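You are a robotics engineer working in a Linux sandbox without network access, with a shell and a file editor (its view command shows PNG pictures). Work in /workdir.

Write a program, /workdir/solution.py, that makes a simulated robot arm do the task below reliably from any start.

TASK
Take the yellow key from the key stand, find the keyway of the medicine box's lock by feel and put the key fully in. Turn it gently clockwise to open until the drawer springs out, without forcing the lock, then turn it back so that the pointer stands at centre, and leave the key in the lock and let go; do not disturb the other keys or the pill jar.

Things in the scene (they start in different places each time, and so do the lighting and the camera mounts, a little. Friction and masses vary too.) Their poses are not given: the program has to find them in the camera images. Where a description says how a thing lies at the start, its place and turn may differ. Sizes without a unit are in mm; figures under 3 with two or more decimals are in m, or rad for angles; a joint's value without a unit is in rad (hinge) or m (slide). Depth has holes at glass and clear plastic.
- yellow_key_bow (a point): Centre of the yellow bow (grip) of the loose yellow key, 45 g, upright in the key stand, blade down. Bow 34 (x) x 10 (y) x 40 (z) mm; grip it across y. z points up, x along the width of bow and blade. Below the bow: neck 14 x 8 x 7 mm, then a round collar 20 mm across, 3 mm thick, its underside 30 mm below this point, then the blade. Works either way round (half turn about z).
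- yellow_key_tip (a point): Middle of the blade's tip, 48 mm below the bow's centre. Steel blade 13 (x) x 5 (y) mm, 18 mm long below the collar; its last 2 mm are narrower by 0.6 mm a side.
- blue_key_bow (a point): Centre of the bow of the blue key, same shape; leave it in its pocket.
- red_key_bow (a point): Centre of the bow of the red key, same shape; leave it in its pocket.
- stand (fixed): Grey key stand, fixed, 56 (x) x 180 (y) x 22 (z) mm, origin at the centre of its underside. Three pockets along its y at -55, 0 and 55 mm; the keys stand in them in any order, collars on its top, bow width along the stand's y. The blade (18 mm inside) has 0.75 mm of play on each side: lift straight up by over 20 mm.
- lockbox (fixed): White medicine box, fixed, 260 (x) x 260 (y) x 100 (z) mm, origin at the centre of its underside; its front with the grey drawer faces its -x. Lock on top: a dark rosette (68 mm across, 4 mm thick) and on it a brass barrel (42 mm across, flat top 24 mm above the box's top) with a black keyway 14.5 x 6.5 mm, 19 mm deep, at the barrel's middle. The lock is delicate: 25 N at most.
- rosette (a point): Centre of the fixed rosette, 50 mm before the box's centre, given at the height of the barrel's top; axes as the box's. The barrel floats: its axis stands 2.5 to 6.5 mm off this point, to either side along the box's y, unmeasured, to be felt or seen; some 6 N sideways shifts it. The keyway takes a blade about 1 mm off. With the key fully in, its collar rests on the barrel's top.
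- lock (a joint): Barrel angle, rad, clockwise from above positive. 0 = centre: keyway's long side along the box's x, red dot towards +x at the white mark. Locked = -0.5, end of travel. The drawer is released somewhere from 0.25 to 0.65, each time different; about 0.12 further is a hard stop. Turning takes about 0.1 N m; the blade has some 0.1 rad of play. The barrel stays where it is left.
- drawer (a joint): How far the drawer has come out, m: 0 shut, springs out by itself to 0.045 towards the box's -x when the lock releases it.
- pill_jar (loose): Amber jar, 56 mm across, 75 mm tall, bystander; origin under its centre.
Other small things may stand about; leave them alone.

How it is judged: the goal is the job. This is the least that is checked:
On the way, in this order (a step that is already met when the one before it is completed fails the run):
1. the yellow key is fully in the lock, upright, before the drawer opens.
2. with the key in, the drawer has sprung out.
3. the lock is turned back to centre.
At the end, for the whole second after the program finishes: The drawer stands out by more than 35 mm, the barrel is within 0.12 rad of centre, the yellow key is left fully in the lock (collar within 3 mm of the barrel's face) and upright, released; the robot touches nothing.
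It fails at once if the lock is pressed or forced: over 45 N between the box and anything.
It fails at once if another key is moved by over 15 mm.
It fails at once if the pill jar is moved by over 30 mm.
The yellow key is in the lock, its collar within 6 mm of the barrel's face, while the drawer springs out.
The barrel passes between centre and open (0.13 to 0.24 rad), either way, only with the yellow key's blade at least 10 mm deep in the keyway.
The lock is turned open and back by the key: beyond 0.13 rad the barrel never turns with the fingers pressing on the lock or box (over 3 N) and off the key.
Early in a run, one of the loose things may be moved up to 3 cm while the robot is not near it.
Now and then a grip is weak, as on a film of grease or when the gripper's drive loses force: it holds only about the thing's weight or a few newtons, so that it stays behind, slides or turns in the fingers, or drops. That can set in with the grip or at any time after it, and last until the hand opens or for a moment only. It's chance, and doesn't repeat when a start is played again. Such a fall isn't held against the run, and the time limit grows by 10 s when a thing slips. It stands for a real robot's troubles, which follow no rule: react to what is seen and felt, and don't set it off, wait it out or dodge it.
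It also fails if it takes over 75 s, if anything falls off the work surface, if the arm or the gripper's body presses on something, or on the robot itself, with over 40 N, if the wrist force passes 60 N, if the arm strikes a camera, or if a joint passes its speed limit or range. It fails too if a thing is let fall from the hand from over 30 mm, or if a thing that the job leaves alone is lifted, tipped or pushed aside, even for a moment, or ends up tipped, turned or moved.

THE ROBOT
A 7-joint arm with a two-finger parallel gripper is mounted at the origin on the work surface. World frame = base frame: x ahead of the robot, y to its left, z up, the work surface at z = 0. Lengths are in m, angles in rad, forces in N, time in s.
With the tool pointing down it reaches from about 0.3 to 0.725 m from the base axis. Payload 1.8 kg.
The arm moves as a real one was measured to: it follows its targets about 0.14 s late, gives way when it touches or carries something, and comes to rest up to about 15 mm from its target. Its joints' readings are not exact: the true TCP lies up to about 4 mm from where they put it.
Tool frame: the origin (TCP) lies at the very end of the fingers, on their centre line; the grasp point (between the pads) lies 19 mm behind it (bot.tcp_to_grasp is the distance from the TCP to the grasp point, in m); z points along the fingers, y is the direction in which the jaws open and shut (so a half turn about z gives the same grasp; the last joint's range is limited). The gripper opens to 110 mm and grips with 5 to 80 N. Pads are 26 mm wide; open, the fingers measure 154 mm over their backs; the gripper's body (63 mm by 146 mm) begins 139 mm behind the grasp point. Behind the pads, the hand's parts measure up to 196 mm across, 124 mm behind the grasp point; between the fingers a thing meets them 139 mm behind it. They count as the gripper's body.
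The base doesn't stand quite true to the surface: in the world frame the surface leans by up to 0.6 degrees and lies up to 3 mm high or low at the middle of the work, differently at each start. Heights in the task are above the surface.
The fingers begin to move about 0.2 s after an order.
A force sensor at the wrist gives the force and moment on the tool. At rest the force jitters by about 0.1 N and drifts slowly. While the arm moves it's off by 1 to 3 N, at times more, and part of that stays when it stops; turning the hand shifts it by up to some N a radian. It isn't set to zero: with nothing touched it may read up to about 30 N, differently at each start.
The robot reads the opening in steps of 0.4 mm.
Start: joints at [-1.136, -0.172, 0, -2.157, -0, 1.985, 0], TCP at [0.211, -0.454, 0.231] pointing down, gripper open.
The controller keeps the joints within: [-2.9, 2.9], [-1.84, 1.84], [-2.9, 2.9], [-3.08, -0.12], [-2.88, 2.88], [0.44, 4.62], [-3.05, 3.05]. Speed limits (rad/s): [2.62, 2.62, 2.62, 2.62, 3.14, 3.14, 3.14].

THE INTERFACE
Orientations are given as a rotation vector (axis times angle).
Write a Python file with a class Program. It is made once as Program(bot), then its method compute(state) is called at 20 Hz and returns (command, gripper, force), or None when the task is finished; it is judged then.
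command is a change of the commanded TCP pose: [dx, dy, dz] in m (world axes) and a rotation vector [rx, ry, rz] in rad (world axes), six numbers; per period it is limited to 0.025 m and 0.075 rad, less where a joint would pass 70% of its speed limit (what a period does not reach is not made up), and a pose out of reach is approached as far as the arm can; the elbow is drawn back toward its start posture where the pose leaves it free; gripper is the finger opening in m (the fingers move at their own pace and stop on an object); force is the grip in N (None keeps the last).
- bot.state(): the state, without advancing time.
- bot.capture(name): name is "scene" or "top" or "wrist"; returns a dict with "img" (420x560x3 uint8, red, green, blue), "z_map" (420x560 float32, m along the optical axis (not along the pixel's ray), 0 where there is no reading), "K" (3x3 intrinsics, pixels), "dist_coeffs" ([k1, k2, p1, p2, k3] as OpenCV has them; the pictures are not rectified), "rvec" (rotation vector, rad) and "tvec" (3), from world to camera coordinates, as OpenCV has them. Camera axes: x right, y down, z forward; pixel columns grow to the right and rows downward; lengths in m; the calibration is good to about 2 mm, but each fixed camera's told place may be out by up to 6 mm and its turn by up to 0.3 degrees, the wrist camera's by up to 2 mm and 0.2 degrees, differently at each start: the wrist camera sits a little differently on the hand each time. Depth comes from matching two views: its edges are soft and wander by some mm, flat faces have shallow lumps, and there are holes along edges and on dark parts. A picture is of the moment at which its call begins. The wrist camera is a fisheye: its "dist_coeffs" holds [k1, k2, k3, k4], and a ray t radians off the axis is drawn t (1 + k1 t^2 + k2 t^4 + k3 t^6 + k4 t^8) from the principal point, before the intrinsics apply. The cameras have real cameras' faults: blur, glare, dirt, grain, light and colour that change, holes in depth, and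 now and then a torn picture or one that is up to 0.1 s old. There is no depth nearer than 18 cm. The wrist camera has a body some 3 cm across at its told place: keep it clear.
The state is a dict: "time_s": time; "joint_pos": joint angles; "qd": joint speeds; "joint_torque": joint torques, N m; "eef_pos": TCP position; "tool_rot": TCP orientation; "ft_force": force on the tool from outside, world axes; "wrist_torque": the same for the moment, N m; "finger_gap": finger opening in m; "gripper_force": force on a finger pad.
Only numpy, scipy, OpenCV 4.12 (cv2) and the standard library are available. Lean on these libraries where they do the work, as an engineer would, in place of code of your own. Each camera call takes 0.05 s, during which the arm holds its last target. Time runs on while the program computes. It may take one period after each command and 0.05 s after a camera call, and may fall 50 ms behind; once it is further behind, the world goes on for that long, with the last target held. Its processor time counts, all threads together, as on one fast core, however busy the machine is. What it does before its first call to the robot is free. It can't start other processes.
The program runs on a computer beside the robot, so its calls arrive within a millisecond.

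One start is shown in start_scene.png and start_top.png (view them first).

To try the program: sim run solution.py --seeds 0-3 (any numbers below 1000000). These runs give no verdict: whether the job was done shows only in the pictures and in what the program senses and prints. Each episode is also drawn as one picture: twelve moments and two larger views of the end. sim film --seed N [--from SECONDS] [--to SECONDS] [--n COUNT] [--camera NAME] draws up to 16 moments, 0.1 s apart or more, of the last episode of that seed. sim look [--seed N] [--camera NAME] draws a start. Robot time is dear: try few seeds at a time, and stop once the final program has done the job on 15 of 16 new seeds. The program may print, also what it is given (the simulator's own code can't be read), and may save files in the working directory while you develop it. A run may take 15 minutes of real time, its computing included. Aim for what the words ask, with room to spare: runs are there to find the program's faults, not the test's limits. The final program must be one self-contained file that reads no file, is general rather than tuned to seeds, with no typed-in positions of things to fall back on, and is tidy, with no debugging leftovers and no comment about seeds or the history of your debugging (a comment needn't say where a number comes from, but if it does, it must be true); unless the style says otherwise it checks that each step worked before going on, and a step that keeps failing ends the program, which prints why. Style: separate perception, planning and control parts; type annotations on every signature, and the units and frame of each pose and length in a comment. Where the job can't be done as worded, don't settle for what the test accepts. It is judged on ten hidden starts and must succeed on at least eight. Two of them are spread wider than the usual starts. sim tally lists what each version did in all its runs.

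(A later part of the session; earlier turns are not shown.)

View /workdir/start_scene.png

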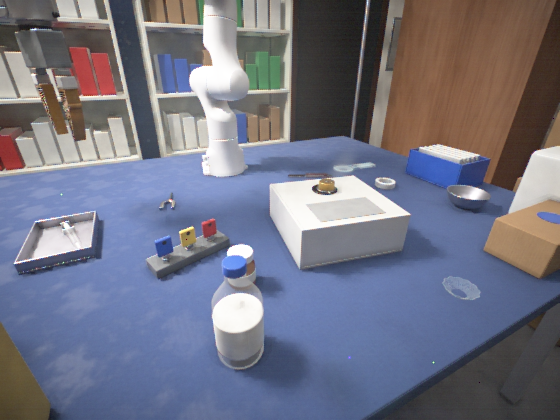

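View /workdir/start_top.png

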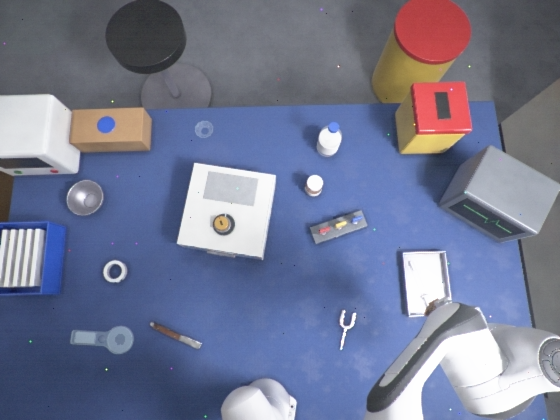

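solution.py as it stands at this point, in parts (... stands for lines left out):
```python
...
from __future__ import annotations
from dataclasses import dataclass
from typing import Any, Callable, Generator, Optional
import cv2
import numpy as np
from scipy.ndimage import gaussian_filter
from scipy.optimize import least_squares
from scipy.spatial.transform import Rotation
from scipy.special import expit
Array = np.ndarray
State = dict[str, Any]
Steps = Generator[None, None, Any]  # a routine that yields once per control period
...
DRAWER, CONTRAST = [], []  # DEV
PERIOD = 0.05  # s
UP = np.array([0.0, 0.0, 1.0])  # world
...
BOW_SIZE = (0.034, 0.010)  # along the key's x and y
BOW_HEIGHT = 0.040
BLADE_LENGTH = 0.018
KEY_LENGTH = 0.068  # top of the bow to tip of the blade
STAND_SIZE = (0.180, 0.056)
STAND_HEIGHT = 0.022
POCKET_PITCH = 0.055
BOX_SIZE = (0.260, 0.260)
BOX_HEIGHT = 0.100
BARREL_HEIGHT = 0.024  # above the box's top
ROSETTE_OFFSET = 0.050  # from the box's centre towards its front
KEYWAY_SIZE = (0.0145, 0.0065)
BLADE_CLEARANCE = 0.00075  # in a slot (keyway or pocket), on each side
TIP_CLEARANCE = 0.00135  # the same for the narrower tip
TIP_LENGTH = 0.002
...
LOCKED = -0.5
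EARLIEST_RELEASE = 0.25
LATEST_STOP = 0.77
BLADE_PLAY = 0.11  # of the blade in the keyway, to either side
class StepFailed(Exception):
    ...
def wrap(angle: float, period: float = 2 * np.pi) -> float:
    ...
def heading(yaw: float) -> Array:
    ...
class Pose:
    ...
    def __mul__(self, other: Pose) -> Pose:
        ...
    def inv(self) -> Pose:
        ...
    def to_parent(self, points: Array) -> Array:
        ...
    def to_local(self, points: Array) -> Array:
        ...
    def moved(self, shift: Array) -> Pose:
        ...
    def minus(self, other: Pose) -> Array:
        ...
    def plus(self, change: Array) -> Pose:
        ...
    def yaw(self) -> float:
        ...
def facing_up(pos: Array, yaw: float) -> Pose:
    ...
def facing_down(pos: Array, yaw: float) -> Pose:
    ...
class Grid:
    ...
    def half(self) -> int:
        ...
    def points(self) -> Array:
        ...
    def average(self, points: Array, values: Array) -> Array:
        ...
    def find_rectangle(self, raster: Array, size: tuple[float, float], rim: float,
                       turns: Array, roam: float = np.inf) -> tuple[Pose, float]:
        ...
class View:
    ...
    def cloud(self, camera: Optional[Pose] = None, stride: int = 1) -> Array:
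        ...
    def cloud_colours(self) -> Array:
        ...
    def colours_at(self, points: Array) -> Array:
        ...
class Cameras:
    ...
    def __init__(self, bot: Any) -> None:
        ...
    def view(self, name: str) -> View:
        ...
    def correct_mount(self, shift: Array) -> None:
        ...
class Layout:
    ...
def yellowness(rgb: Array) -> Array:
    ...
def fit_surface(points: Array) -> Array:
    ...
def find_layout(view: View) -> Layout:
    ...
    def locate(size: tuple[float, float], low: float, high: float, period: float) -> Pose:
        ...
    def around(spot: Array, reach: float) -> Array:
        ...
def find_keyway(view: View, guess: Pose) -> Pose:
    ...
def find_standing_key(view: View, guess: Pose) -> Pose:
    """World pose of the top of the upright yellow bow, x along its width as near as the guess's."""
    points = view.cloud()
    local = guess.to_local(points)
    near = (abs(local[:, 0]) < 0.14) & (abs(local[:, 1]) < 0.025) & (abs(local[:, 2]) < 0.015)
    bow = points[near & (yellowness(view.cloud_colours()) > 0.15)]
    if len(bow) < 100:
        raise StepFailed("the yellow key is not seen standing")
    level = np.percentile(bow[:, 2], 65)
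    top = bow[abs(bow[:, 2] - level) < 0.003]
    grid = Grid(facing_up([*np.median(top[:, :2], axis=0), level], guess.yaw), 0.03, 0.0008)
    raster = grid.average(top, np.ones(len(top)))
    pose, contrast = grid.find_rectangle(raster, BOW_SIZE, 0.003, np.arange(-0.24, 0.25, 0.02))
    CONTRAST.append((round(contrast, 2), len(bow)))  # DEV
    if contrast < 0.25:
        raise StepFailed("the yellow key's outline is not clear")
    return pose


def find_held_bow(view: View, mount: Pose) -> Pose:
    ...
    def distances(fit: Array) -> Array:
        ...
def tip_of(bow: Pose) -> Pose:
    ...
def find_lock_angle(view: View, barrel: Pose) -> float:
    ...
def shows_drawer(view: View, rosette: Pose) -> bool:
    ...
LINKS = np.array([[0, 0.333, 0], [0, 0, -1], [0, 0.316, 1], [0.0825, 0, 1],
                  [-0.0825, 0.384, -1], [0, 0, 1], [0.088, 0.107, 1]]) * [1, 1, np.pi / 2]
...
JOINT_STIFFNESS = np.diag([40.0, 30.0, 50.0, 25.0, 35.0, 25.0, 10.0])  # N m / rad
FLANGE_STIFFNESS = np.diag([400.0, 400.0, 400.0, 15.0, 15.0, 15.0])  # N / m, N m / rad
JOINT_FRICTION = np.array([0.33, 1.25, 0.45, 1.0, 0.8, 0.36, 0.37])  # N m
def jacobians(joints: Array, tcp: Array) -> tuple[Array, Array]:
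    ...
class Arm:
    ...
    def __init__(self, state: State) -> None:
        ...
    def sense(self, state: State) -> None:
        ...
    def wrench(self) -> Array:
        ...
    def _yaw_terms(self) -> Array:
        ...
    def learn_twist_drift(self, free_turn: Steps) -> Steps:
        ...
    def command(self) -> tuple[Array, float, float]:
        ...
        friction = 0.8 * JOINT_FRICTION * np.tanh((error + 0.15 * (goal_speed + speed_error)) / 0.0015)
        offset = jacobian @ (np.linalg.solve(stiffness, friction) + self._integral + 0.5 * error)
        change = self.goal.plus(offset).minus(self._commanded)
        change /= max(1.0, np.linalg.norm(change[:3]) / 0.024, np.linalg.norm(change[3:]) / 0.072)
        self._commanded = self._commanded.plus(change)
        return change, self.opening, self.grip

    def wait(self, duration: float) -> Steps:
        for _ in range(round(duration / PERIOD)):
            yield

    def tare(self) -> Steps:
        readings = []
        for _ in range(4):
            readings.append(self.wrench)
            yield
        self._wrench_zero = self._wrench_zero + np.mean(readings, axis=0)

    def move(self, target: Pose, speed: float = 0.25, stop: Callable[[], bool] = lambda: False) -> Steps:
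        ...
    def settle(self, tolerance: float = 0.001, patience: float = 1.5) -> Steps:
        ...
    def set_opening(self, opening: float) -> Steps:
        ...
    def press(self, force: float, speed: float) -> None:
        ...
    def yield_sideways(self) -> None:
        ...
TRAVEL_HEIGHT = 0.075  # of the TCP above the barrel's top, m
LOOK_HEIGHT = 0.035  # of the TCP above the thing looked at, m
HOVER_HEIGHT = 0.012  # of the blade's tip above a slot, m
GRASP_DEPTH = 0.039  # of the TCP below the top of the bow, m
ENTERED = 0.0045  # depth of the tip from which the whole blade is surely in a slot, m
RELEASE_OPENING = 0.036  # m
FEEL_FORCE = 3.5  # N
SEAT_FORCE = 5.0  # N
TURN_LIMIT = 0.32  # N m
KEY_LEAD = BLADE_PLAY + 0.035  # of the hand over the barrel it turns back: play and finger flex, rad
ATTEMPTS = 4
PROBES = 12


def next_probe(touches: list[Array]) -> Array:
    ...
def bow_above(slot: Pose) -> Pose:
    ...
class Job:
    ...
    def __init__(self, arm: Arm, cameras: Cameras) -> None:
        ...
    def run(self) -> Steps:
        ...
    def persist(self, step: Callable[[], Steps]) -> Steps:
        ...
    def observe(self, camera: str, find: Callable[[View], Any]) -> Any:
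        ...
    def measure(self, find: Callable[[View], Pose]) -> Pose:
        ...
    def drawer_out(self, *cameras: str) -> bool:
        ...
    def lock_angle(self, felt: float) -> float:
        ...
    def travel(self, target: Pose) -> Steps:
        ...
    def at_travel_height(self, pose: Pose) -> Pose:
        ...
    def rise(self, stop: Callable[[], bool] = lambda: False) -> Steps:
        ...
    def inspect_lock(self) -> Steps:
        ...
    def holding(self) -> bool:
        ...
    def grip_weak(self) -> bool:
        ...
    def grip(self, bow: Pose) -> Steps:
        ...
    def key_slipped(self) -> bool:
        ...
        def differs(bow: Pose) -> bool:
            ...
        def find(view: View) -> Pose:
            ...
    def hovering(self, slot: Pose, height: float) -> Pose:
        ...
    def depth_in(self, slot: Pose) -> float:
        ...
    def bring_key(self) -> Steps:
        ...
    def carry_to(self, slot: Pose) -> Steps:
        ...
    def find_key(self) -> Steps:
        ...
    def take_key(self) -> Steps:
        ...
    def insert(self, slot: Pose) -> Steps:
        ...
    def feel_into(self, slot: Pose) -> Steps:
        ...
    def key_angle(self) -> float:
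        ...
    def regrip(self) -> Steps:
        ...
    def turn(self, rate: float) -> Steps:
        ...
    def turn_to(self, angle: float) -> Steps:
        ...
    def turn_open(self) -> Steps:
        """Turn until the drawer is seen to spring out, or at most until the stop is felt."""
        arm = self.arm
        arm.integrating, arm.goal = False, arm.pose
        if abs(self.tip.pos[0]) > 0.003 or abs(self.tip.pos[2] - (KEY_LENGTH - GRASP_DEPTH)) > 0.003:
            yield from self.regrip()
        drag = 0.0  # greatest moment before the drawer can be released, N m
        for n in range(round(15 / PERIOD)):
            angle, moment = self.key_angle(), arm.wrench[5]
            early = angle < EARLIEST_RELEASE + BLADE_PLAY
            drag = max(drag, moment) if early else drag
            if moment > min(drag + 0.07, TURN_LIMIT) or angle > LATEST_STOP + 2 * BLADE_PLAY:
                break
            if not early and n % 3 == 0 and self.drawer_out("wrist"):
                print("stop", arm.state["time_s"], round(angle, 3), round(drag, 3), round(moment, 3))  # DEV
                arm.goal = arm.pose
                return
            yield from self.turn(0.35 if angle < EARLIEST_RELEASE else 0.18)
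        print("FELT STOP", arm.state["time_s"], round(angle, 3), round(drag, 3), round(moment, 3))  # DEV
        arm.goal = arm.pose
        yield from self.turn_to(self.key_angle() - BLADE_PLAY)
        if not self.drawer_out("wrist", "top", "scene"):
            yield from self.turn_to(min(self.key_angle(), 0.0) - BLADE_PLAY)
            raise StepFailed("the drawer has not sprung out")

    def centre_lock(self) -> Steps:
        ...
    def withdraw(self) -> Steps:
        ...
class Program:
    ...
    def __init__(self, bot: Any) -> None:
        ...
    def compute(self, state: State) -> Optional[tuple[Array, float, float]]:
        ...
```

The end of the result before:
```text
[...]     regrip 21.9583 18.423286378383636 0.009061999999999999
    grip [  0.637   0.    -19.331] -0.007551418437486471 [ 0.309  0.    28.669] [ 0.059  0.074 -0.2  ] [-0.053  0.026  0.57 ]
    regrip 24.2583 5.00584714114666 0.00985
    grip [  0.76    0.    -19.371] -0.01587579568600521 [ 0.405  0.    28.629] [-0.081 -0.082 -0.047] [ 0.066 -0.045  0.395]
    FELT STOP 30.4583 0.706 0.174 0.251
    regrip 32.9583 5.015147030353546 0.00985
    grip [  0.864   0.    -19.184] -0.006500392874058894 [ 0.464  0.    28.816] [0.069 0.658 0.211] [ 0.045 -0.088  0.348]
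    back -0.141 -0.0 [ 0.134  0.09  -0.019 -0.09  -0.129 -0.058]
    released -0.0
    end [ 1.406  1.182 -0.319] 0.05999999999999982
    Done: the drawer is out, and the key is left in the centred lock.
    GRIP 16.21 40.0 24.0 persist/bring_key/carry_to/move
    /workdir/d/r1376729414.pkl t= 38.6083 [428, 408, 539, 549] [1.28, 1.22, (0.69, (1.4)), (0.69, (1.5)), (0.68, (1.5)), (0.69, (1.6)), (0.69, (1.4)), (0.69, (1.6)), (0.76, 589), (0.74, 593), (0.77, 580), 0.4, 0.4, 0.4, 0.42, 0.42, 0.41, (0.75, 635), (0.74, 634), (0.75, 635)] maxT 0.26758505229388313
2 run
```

```bash
cd /workdir; sed -i 's/min(drag + 0.07, TURN_LIMIT)/min(drag + 0.055, TURN_LIMIT)/; s/^TURN_LIMIT = 0.32/TURN_LIMIT = 0.30/' solution.py; cp solution.py with_prints.py; sed -i '/# DEV$/d' solution.py; awk 'length>110{print FILENAME": "FNR": "length}' solution.py; sed -n '/^# Planning/,$p' solution.py; wc -l solution.py
```

```text
solution.py: 648: 113
# Planning
# ======================================================================================

TRAVEL_HEIGHT = 0.075  # of the TCP above the barrel's top, m
LOOK_HEIGHT = 0.035  # of the TCP above the thing looked at, m
HOVER_HEIGHT = 0.012  # of the blade's tip above a slot, m
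GRASP_DEPTH = 0.039  # of the TCP below the top of the bow, m
ENTERED = 0.0045  # depth of the tip from which the whole blade is surely in a slot, m
RELEASE_OPENING = 0.036  # m
FEEL_FORCE = 3.5  # N
SEAT_FORCE = 5.0  # N
TURN_LIMIT = 0.30  # N m
KEY_LEAD = BLADE_PLAY + 0.035  # of the hand over the barrel it turns back: play and finger flex, rad
ATTEMPTS = 4
PROBES = 12


def next_probe(touches: list[Array]) -> Array:
    """Likeliest place of a slot, given the points where the blade's tip has been stopped.

    All are in the frame of the slot's mouth as it was seen, m. A stop at the surface is a clear
    miss; one a tip's length below it is a near miss, with the blade's shoulder on the rim.
    """
    x, y = np.meshgrid(*[np.linspace(-0.005, 0.005, 41)] * 2)
    belief = np.exp(-(x**2 + y**2) / (2 * 0.0015**2))
    for touch in touches:
        off = np.maximum(abs(x - touch[0]), abs(y - touch[1]))
        blade_fits, tip_fits = (expit((gap - off) / 0.0003) for gap in (BLADE_CLEARANCE, TIP_CLEARANCE))
        near_miss = -touch[2] > 0.6 * TIP_LENGTH
        belief *= 0.01 + (1 - blade_fits) * (tip_fits if near_miss else 1 - tip_fits)
    best = gaussian_filter(belief, 2.0).argmax()
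    return np.array([x.flat[best], y.flat[best], 0.0])


def bow_above(slot: Pose) -> Pose:
    """World pose of the top of the bow of a key that is fully in a slot (its mouth, world)."""
    return slot.moved(UP * (KEY_LENGTH - BLADE_LENGTH))


class Job:
    """The task's steps, each checked before the next."""

    layout: Layout
    keyway: Pose  # middle of its mouth before turning, world, x along it
    pocket: Pose  # the same for the yellow key's pocket in the stand
    held: Pose  # middle of the held bow as last seen, tool frame
    tip: Pose  # of the held key, tool frame, z along the key

    def __init__(self, arm: Arm, cameras: Cameras) -> None:
        self.arm, self.cameras = arm, cameras

    def run(self) -> Steps:
        self.layout = self.observe("top", find_layout)
        yield from self.persist(self.inspect_lock)
        yield from self.persist(self.bring_key)
        yield from self.persist(self.turn_open)
        yield from self.persist(self.centre_lock)
        yield from self.withdraw()

    def persist(self, step: Callable[[], Steps]) -> Steps:
        """Run a step until it works; its last failure ends the job."""
        for _ in range(ATTEMPTS - 1):
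            try:
                return (yield from step())
            except StepFailed as failure:
                print(f"{self.arm.state['time_s']:.1f} s: trying again, as {failure}.")
        return (yield from step())

    # ---- looking

    def observe(self, camera: str, find: Callable[[View], Any]) -> Any:
        """Apply a finder to a new view; a bad picture gets two more tries."""
        for _ in range(2):
            try:
                return find(self.cameras.view(camera))
            except StepFailed:
                continue
        return find(self.cameras.view(camera))

    def measure(self, find: Callable[[View], Pose]) -> Pose:
        """Median of a pose found in three wrist views."""
        poses = [self.observe("wrist", find) for _ in range(3)]
        return poses[0].plus(np.median([pose.minus(poses[0]) for pose in poses], axis=0))

    def drawer_out(self, *cameras: str) -> bool:
        """Whether one of the cameras shows the drawer in two views running."""
        return any(all(shows_drawer(self.cameras.view(camera), self.layout.rosette) for _ in range(2))
                   for camera in cameras)

    def lock_angle(self, felt: float) -> float:
        """The barrel's angle by its red dot, or the felt one (rad) if the dot cannot be made out."""
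        barrel = facing_up(self.keyway.pos, self.layout.rosette.yaw)
        try:
            angles = [self.observe("wrist", lambda view: find_lock_angle(view, barrel)) for _ in range(3)]
        except StepFailed as failure:
            print(f"Going by the key's turn, as {failure}.")
            return felt
        return float(np.median(angles))

    def travel(self, target: Pose) -> Steps:
        """Take the TCP to a world pose by way of the travel height."""
        yield from self.rise()
        yield from self.arm.move(self.at_travel_height(target))
        yield from self.arm.move(target)

    def at_travel_height(self, pose: Pose) -> Pose:
        """A world pose raised to the travel height, if it is lower."""
        return pose.moved(UP * max(self.layout.rosette.pos[2] + TRAVEL_HEIGHT - pose.pos[2], 0.0))

    def rise(self, stop: Callable[[], bool] = lambda: False) -> Steps:
        self.arm.integrating = True
        return (yield from self.arm.move(self.at_travel_height(self.arm.goal), stop=stop))

    def inspect_lock(self) -> Steps:
        """Measure the keyway from both ends of the turn to come.

        The two views show how far the camera is off its told place, and the turn between them
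        shows how the moment sensor drifts.
        """
        arm, rosette = self.arm, self.layout.rosette
        guess = facing_up(rosette.pos, rosette.yaw - LOCKED)
        yield from self.travel(facing_down(guess.pos + UP * LOOK_HEIGHT, rosette.yaw - LATEST_STOP - BLADE_PLAY))
        yield from arm.settle()
        first = self.measure(lambda view: find_keyway(view, guess))
        first_axes = arm.pose.rot.as_matrix()
        yield from arm.learn_twist_drift(arm.move(facing_down(first.pos + UP * LOOK_HEIGHT, first.yaw)))
        yield from arm.settle()
        second = self.measure(lambda view: find_keyway(view, first))
        turn = (first_axes - arm.pose.rot.as_matrix())[:2, :2]
        shift = np.r_[np.linalg.solve(turn, (second.pos - first.pos)[:2]), 0.0]  # tool frame, m
        if np.linalg.norm(shift) > 0.0045 or abs(wrap(second.yaw - first.yaw)) > 0.08:
            raise StepFailed("two views of the keyway disagree")
        self.cameras.correct_mount(shift)
        self.keyway = second.moved(arm.pose.rot.apply(shift))

    # ---- holding the key

    def holding(self) -> bool:
        """Whether the closed fingers have something between them."""
        return self.arm.opening == 0 and self.arm.state["finger_gap"] > 0.004

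    def grip_weak(self) -> bool:
        """Whether the pads have lost their force, or their gap is not that of the bow."""
        state = self.arm.state
        return state["gripper_force"] < self.arm.grip / 2 or not 0.005 < state["finger_gap"] < 0.012

    def grip(self, bow: Pose) -> Steps:
        """Close on a standing key, given by its bow's top (world), and learn how it is held."""
        arm = self.arm
        for _ in range(ATTEMPTS):
            arm.integrating = True
            if arm.opening != RELEASE_OPENING:
                arm.goal = arm.pose
                yield from arm.set_opening(RELEASE_OPENING)
            yield from arm.move(facing_down(bow.pos - UP * GRASP_DEPTH, bow.yaw), 0.08)
            yield from arm.settle(0.001, 1.0)
            yield from arm.tare()
            arm.integrating = False
            yield from arm.set_opening(0.0)
            if not self.grip_weak():
                self.held = self.measure(lambda view: find_held_bow(view, self.cameras.mount))
                # The key still stands upright where it was seen: that gives its pitch, and x a second time.
                x = (self.held.pos[0] + arm.pose.to_local(bow.pos - UP * BOW_HEIGHT / 2)[0]) / 2
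                pitch = Rotation.from_euler("y", arm.pose.rot.inv().apply(-UP)[0])
                self.tip = tip_of(Pose(np.array([x, 0.0, self.held.pos[2]]), pitch))
                return
        raise StepFailed("the fingers get no firm hold on the key")

    def key_slipped(self) -> bool:
        """Look whether the key has moved in the fingers, and if so take over its new pose."""
        if not self.holding():
            raise StepFailed("the key has left the fingers")

        def differs(bow: Pose) -> bool:
            change = bow.minus(self.held)
            return bool(np.linalg.norm(change[:3]) > 0.0012 or np.linalg.norm(change[3:]) > 0.035)

        def find(view: View) -> Pose:
            return find_held_bow(view, self.cameras.mount)

        if not differs(self.observe("wrist", find)):
            return False
        bow = self.measure(find)
        if not differs(bow):
            return False
        self.held, self.tip = bow, tip_of(bow)
        return True

    def hovering(self, slot: Pose, height: float) -> Pose:
        """TCP pose (world) that holds the key upright with its tip at a height (m) over a slot."""
        return facing_down(slot.pos + UP * height, slot.yaw) * self.tip.inv()

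    def depth_in(self, slot: Pose) -> float:
        """How far the blade's tip is below a slot's mouth (world), m."""
        return float(slot.pos[2] - (self.arm.pose * self.tip).pos[2])

    # ---- from the stand to the lock

    def bring_key(self) -> Steps:
        """Put the key fully into the lock, wherever an earlier try has left it."""
        if self.holding():
            yield from self.carry_to(self.pocket)
            yield from self.insert(self.pocket)
        else:
            yield from self.find_key()
        yield from self.take_key()
        yield from self.carry_to(self.keyway)
        yield from self.insert(self.keyway)

    def carry_to(self, slot: Pose) -> Steps:
        """Bring the held key high over a slot (its mouth, world), and see how it is held there."""
        yield from self.rise()
        yield from self.arm.move(self.at_travel_height(self.hovering(slot, HOVER_HEIGHT)))
        self.key_slipped()

    def find_key(self) -> Steps:
        """Measure the standing key from close above."""
        arm, guess = self.arm, self.layout.key
        guess = facing_up(guess.pos, wrap(guess.yaw + np.pi / 2, np.pi) - np.pi / 2)
        arm.opening = RELEASE_OPENING
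        yield from self.travel(facing_down(guess.pos + UP * LOOK_HEIGHT, guess.yaw))
        yield from arm.settle(0.002)
        bow = self.measure(lambda view: find_standing_key(view, guess))
        self.pocket = bow.moved(UP * (BLADE_LENGTH - KEY_LENGTH))
        yield from arm.move(facing_down(bow.pos + UP * 0.01, bow.yaw))

    def take_key(self) -> Steps:
        """Lift the key to the travel height; if the hold fails, put it back and grip anew."""
        arm = self.arm
        for _ in range(ATTEMPTS):
            yield from self.grip(bow_above(self.pocket))
            clear = arm.goal.moved(UP * (BLADE_LENGTH + HOVER_HEIGHT))
            lifted = yield from arm.move(clear, 0.04, self.grip_weak)
            if lifted and not self.key_slipped() and (yield from self.rise(self.grip_weak)):
                return
            self.key_slipped()
            yield from self.insert(self.pocket)
        raise StepFailed("the key keeps slipping")

    def insert(self, slot: Pose) -> Steps:
        """Put the held key fully into a slot (its mouth, world), probing for it where it is missed."""
        arm = self.arm
        arm.integrating = True
        if self.depth_in(slot) < ENTERED:
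            for _ in range(ATTEMPTS):
                yield from arm.move(self.hovering(slot, HOVER_HEIGHT), 0.15)
                yield from arm.settle(0.002, 0.5)
                if not self.key_slipped():
                    break
            yield from arm.tare()
        touches: list[Array] = []  # slot frame, m
        for _ in range(PROBES):
            hold = self.tip
            if (yield from self.feel_into(slot)):
                return
            touches.append(slot.to_local((arm.pose * self.tip).pos))
            arm.goal = arm.pose
            yield from arm.move(arm.goal.moved(UP * (self.depth_in(slot) + 0.003)), 0.04)
            yield from arm.settle(0.002, 0.5)
            if self.key_slipped() or self.tip is not hold:
                touches.clear()
            yield from arm.move(self.hovering(Pose(slot.to_parent(next_probe(touches)), slot.rot), 0.003))
            yield from arm.settle(0.0007, 0.3)
        raise StepFailed("the key does not go in")

    def feel_into(self, slot: Pose) -> Steps:
        """Lower the key gently until it is stopped; True if it is then fully in the slot."""
        arm = self.arm
        stalled = 0  # periods for which something has pushed back
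        for n in range(round(8 / PERIOD)):
            stalled = stalled + 1 if arm.wrench[2] > FEEL_FORCE / 2 else 0
            look = n % 6 == 0 and self.depth_in(slot) > ENTERED
            slipped = look and self.key_slipped()  # a weak hold lets the key slide up unfelt
            depth = self.depth_in(slot)
            if look and abs(depth - BLADE_LENGTH) < 0.0022 and (slipped or stalled > 2):
                return True
            if depth < ENTERED:
                if slipped or stalled > 2:
                    break
                arm.press(FEEL_FORCE, 0.008)
            else:
                if stalled > 30 or depth > 1.5 * BLADE_LENGTH:
                    break
                arm.press(SEAT_FORCE, 0.015)
                arm.yield_sideways()
            yield
        return False

    # ---- turning the lock

    def key_angle(self) -> float:
        """The held key's turn, counted as a lock angle."""
        return wrap(self.layout.rosette.yaw - (self.arm.pose * self.tip).yaw)

    def regrip(self) -> Steps:
        """Take a fresh, square hold on the key in the lock."""
        yield from self.grip(bow_above(facing_up(self.keyway.pos, (self.arm.pose * self.tip).yaw)))
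        if self.depth_in(self.keyway) < BLADE_LENGTH - 0.003:
            raise StepFailed("the key is not fully in the lock")

    def turn(self, rate: float) -> Steps:
        """For one period, turn clockwise about the key's axis at a rate (rad/s), with a firm hold."""
        if self.grip_weak():
            yield from self.regrip()
        tip = self.arm.goal * self.tip
        self.arm.goal = tip.plus(np.r_[0, 0, 0, 0, 0, -rate * PERIOD]) * self.tip.inv()
        yield

    def turn_to(self, angle: float) -> Steps:
        """Turn the key to an angle (as the lock's), without passing it."""
        direction = np.sign(angle - self.key_angle())
        for _ in range(round(8 / PERIOD)):
            left = direction * (angle - self.key_angle())
            if left < 0.012:
                return
            if direction * self.arm.wrench[5] > TURN_LIMIT:
                break
            yield from self.turn(direction * np.clip(2.0 * left, 0.05, 0.4))
        self.arm.goal = self.arm.pose
        raise StepFailed("the lock does not turn freely")

    def turn_open(self) -> Steps:
        """Turn until the drawer is seen to spring out, or at most until the stop is felt."""
        arm = self.arm
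        arm.integrating, arm.goal = False, arm.pose
        if abs(self.tip.pos[0]) > 0.003 or abs(self.tip.pos[2] - (KEY_LENGTH - GRASP_DEPTH)) > 0.003:
            yield from self.regrip()
        drag = 0.0  # greatest moment before the drawer can be released, N m
        for n in range(round(15 / PERIOD)):
            angle, moment = self.key_angle(), arm.wrench[5]
            early = angle < EARLIEST_RELEASE + BLADE_PLAY
            drag = max(drag, moment) if early else drag
            if moment > min(drag + 0.055, TURN_LIMIT) or angle > LATEST_STOP + 2 * BLADE_PLAY:
                break
            if not early and n % 3 == 0 and self.drawer_out("wrist"):
                arm.goal = arm.pose
                return
            yield from self.turn(0.35 if angle < EARLIEST_RELEASE else 0.18)
        arm.goal = arm.pose
        yield from self.turn_to(self.key_angle() - BLADE_PLAY)
        if not self.drawer_out("wrist", "top", "scene"):
            yield from self.turn_to(min(self.key_angle(), 0.0) - BLADE_PLAY)
            raise StepFailed("the drawer has not sprung out")

    def centre_lock(self) -> Steps:
        """Turn the red dot to the mark and let go."""
        arm = self.arm
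        if not self.holding():
            yield from self.regrip()
        if self.key_angle() > 0:
            yield from self.turn_to(-KEY_LEAD)
        angle = self.key_angle() + KEY_LEAD  # of the barrel
        for _ in range(ATTEMPTS):
            yield from arm.wait(0.3)
            angle = self.lock_angle(angle)
            if abs(angle) < 0.04:
                break
            slack = max(KEY_LEAD + np.sign(angle) * (self.key_angle() - angle), 0.0)
            yield from self.turn_to(self.key_angle() - angle - np.sign(angle) * slack)
            angle = 0.0
        yield from self.turn_to(self.key_angle() / 2)  # off the keyway's walls
        arm.goal = arm.pose
        yield from arm.set_opening(2 * RELEASE_OPENING)
        angle = self.lock_angle(angle)
        if abs(angle) > 0.07:
            raise StepFailed(f"the barrel stands {angle:.2f} rad off centre")

    def withdraw(self) -> Steps:
        """Lift the open hand clear, and check what is left behind."""
        yield from self.rise()
        yield from self.arm.settle(0.002)
        expected = bow_above(facing_up(self.keyway.pos, self.layout.rosette.yaw))
        bow = self.measure(lambda view: find_standing_key(view, expected))
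        if np.linalg.norm(bow.pos - expected.pos) > 0.005:
            raise StepFailed("the key does not stand fully in the lock")
        if not self.drawer_out("wrist", "top", "scene"):
            raise StepFailed("the drawer is not seen to stand out")
        print("Done: the drawer is out, and the key is left in the centred lock.")


class Program:
    """Runs the job one period at a time."""

    def __init__(self, bot: Any) -> None:
        self.arm = Arm(bot.state())
        self.steps = Job(self.arm, Cameras(bot)).run()

    def compute(self, state: State) -> Optional[tuple[Array, float, float]]:
        self.arm.sense(state)
        try:
            next(self.steps)
        except StopIteration:
            return None
        except StepFailed as failure:
            print(f"Stopped: {failure}.")
            return None
        return self.arm.command()
923 solution.py
```

```bash
cd /workdir; python3 - <<'E'
s=open('solution.py').read()
def rep(a,b):
    global s
    assert s.count(a)==1,a
    s=s.replace(a,b)
rep('TURN_LIMIT = 0.30','TURN_LIMIT = 0.32')
rep('''        yield from self.travel(facing_down(guess.pos + UP * LOOK_HEIGHT, rosette.yaw - LATEST_STOP - BLADE_PLAY))
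''','''        open_yaw = rosette.yaw - LATEST_STOP - BLADE_PLAY
        yield from self.travel(facing_down(guess.pos + UP * LOOK_HEIGHT, open_yaw))
''')
rep('''lambda: False) -> Steps:
        self.arm.integrating = True
''','''lambda: False) -> Steps:
        """Go straight up to the travel height; False if stopped early."""
        self.arm.integrating = True
''')
rep('# ---- looking\n','# ---- looking, and getting about\n')
rep('''    def wait(self, duration: float) -> Steps:
''','''    def wait(self, duration: float) -> Steps:
        """Keep the goal for a duration (s)."""
''')
rep('''    def tare(self) -> Steps:
''','''    def tare(self) -> Steps:
        """Take the present force and moment as zero."""
''')
rep('''is not seen standing")''','''is not seen standing where it belongs")''')
open('solution.py','w').write(s)
E
grep -n "DEV\|DRAWER\|CONTRAST\|seed" solution.py; grep -c "^def \|^    def " solution.py; grep -o "def [a-z_]*" solution.py | sort | uniq -d; sim run solution.py --seeds 100-107
```

```text
82
def __init__
seed 100: ran (37.43 s, 1.08 s of it while the program computed)
  peaks (forces smoothed over 0.04 s; joint_speed as a share of its limit): {'wrist_N': 4.78, 'joint_speed': 0.39}
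  printed:
    Going by the key's turn, as the barrel's red dot is not seen near centre.
    Going by the key's turn, as the barrel's red dot is not seen near centre.
    Done: the drawer is out, and the key is left in the centred lock.
seed 101: ran (35.53 s, 1.02 s of it while the program computed)
  peaks (forces smoothed over 0.04 s; joint_speed as a share of its limit): {'wrist_N': 5.49, 'joint_speed': 0.4}
  printed:
    Done: the drawer is out, and the key is left in the centred lock.
seed 102: ran (38.51 s, 1.06 s of it while the program computed)
  peaks (forces smoothed over 0.04 s; joint_speed as a share of its limit): {'wrist_N': 3.8, 'joint_speed': 0.4}
  printed:
    Done: the drawer is out, and the key is left in the centred lock.
seed 103: ran (36.93 s, 1.33 s of it while the program computed)
  peaks (forces smoothed over 0.04 s; joint_speed as a share of its limit): {'wrist_N': 2.71, 'joint_speed': 0.41}
  printed:
    Done: the drawer is out, and the key is left in the centred lock.
seed 104: ran (37.34 s, 1.24 s of it while the program computed)
  peaks (forces smoothed over 0.04 s; joint_speed as a share of its limit): {'wrist_N': 3.72, 'joint_speed': 0.4}
  printed:
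    Done: the drawer is out, and the key is left in the centred lock.
seed 105: stopped at 85.00 s: out of time (85.0 s, 1.16 s of it while the program computed)
  peaks (forces smoothed over 0.04 s; joint_speed as a share of its limit): {'wrist_N': 11.31, 'joint_speed': 0.72}
  printed:
    31.3 s: trying again, as the key is not seen in the fingers.
    81.1 s: trying again, as the key does not go in.
seed 106: ran (34.53 s, 1.28 s of it while the program computed)
  peaks (forces smoothed over 0.04 s; joint_speed as a share of its limit): {'wrist_N': 2.44, 'joint_speed': 0.4}
  printed:
    Done: the drawer is out, and the key is left in the centred lock.
seed 107: ran (36.98 s, 1.18 s of it while the program computed)
  peaks (forces smoothed over 0.04 s; joint_speed as a share of its limit): {'wrist_N': 4.48, 'joint_speed': 0.39}
  printed:
    Done: the drawer is out, and the key is left in the centred lock.
seed 100 drawn, picture: /workdir/pics/film_42_100.png
seed 101 drawn, picture: /workdir/pics/film_42_101.png
seed 102 drawn, picture: /workdir/pics/film_42_102.png
seed 103 drawn, picture: /workdir/pics/film_42_103.png
seed 104 drawn, picture: /workdir/pics/film_42_104.png
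seed 105 drawn, picture: /workdir/pics/film_42_105.png
seed 106 drawn, picture: /workdir/pics/film_42_106.png
seed 107 drawn, picture: /workdir/pics/film_42_107.png
8 run
```

```bash
cd /workdir; sim film --seed 105 --from 14 --to 32 --n 16 --camera wrist; sim film --seed 105 --from 14 --to 44 --n 16 --camera scene; sim film --seed 100 --from 31 --to 36 --n 4 --camera wrist; ls -t pics | head -4
```

View /workdir/pics/film_42_105.png

View /workdir/pics/film_42_100.png

```text
picture: /workdir/pics/part_1_105.png
picture: /workdir/pics/part_2_105.png
picture: /workdir/pics/part_3_100.png
part_3_100.png
part_2_105.png
part_1_105.png
film_42_107.png
```

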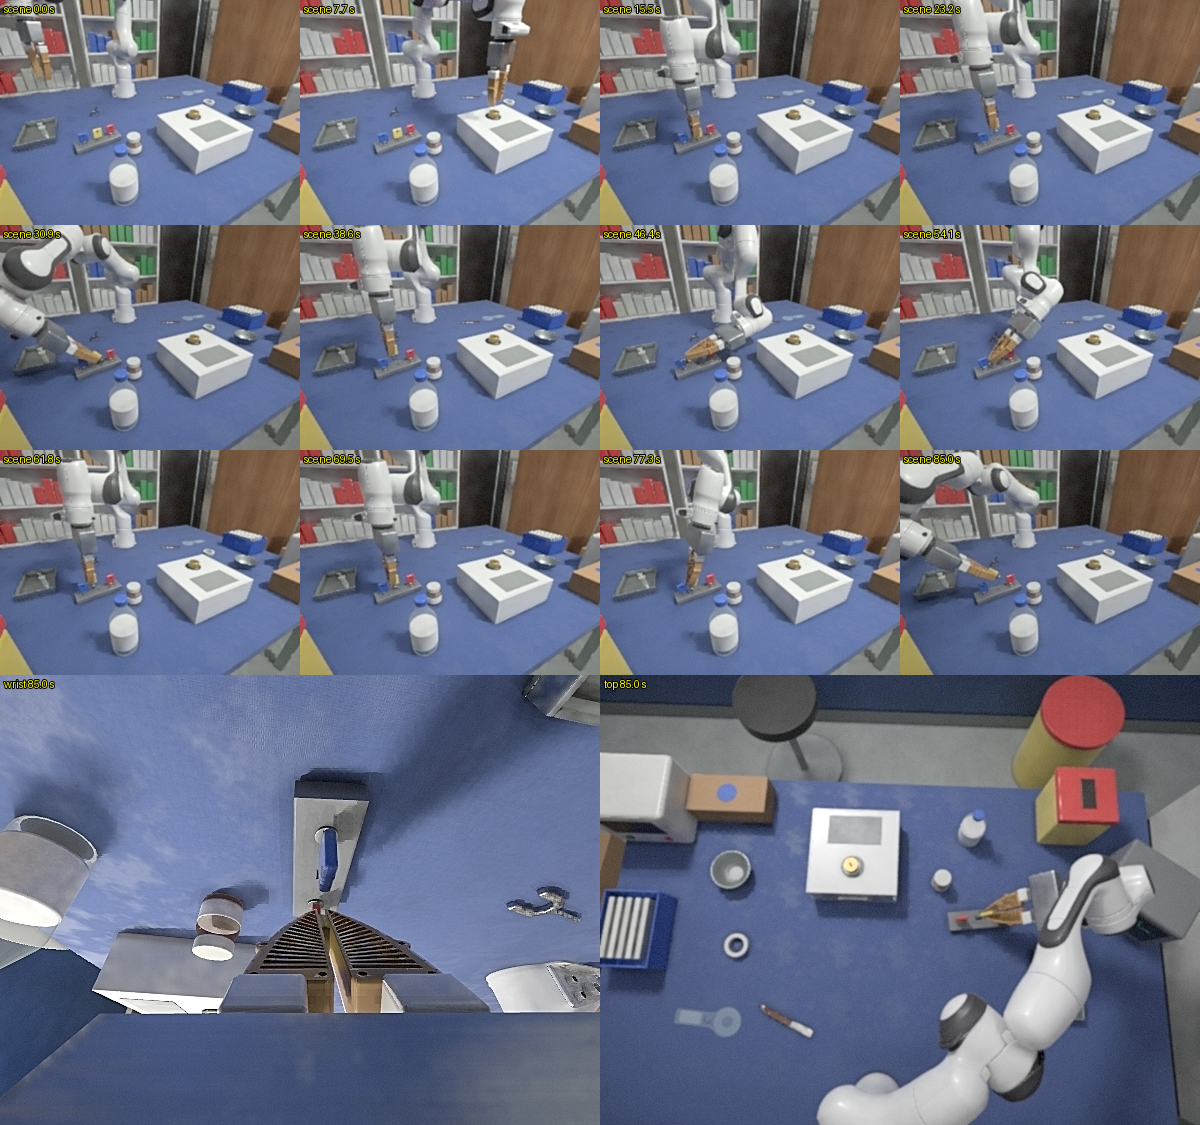

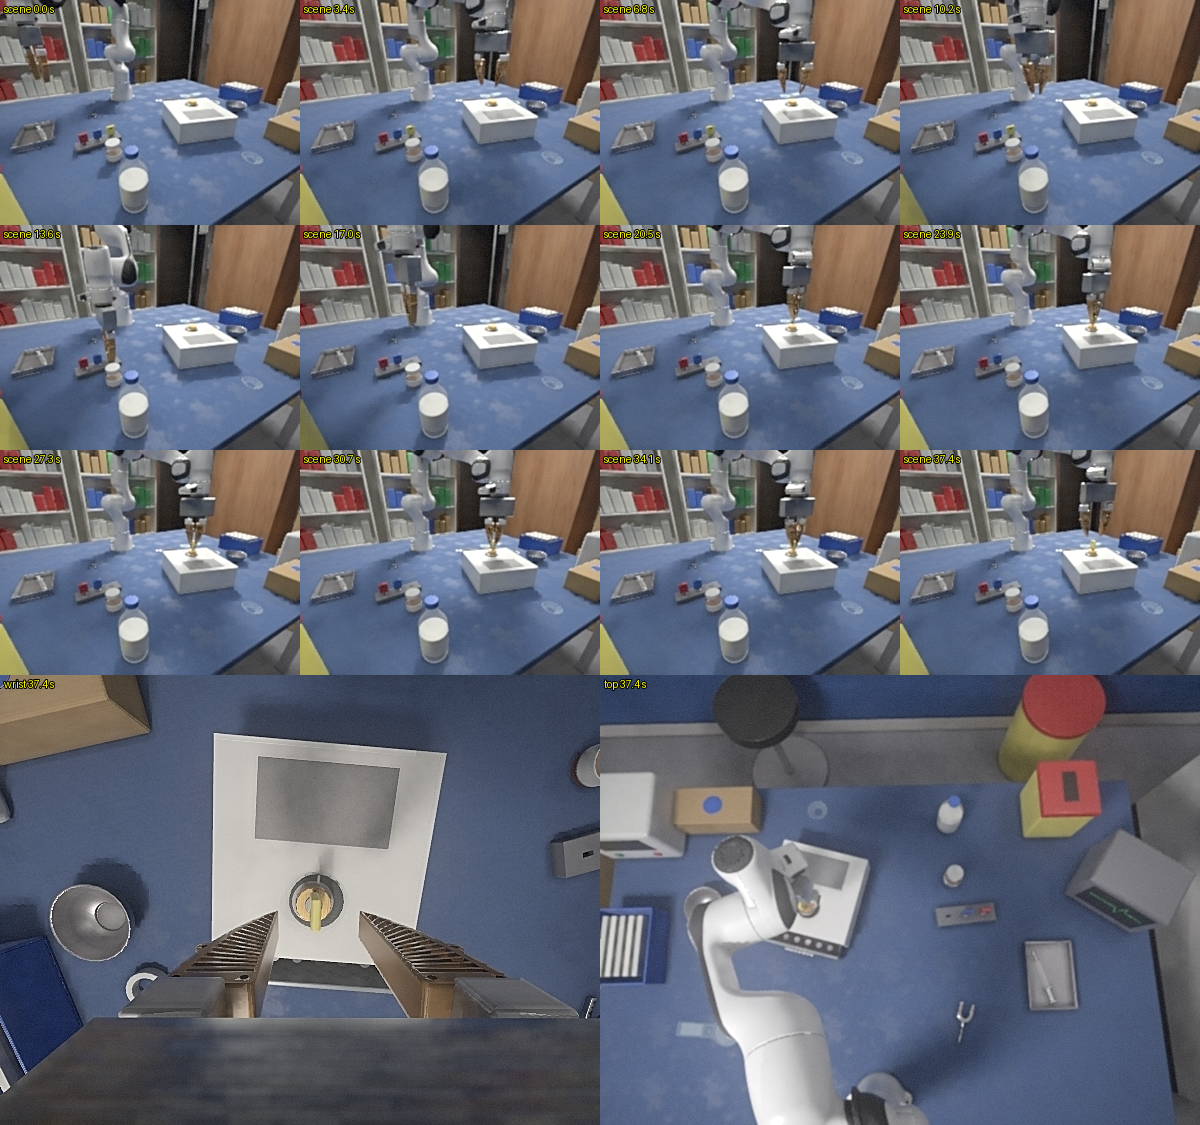

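View /workdir/pics/part_1_105.png

View /workdir/pics/part_2_105.png

View /workdir/pics/part_3_100.png

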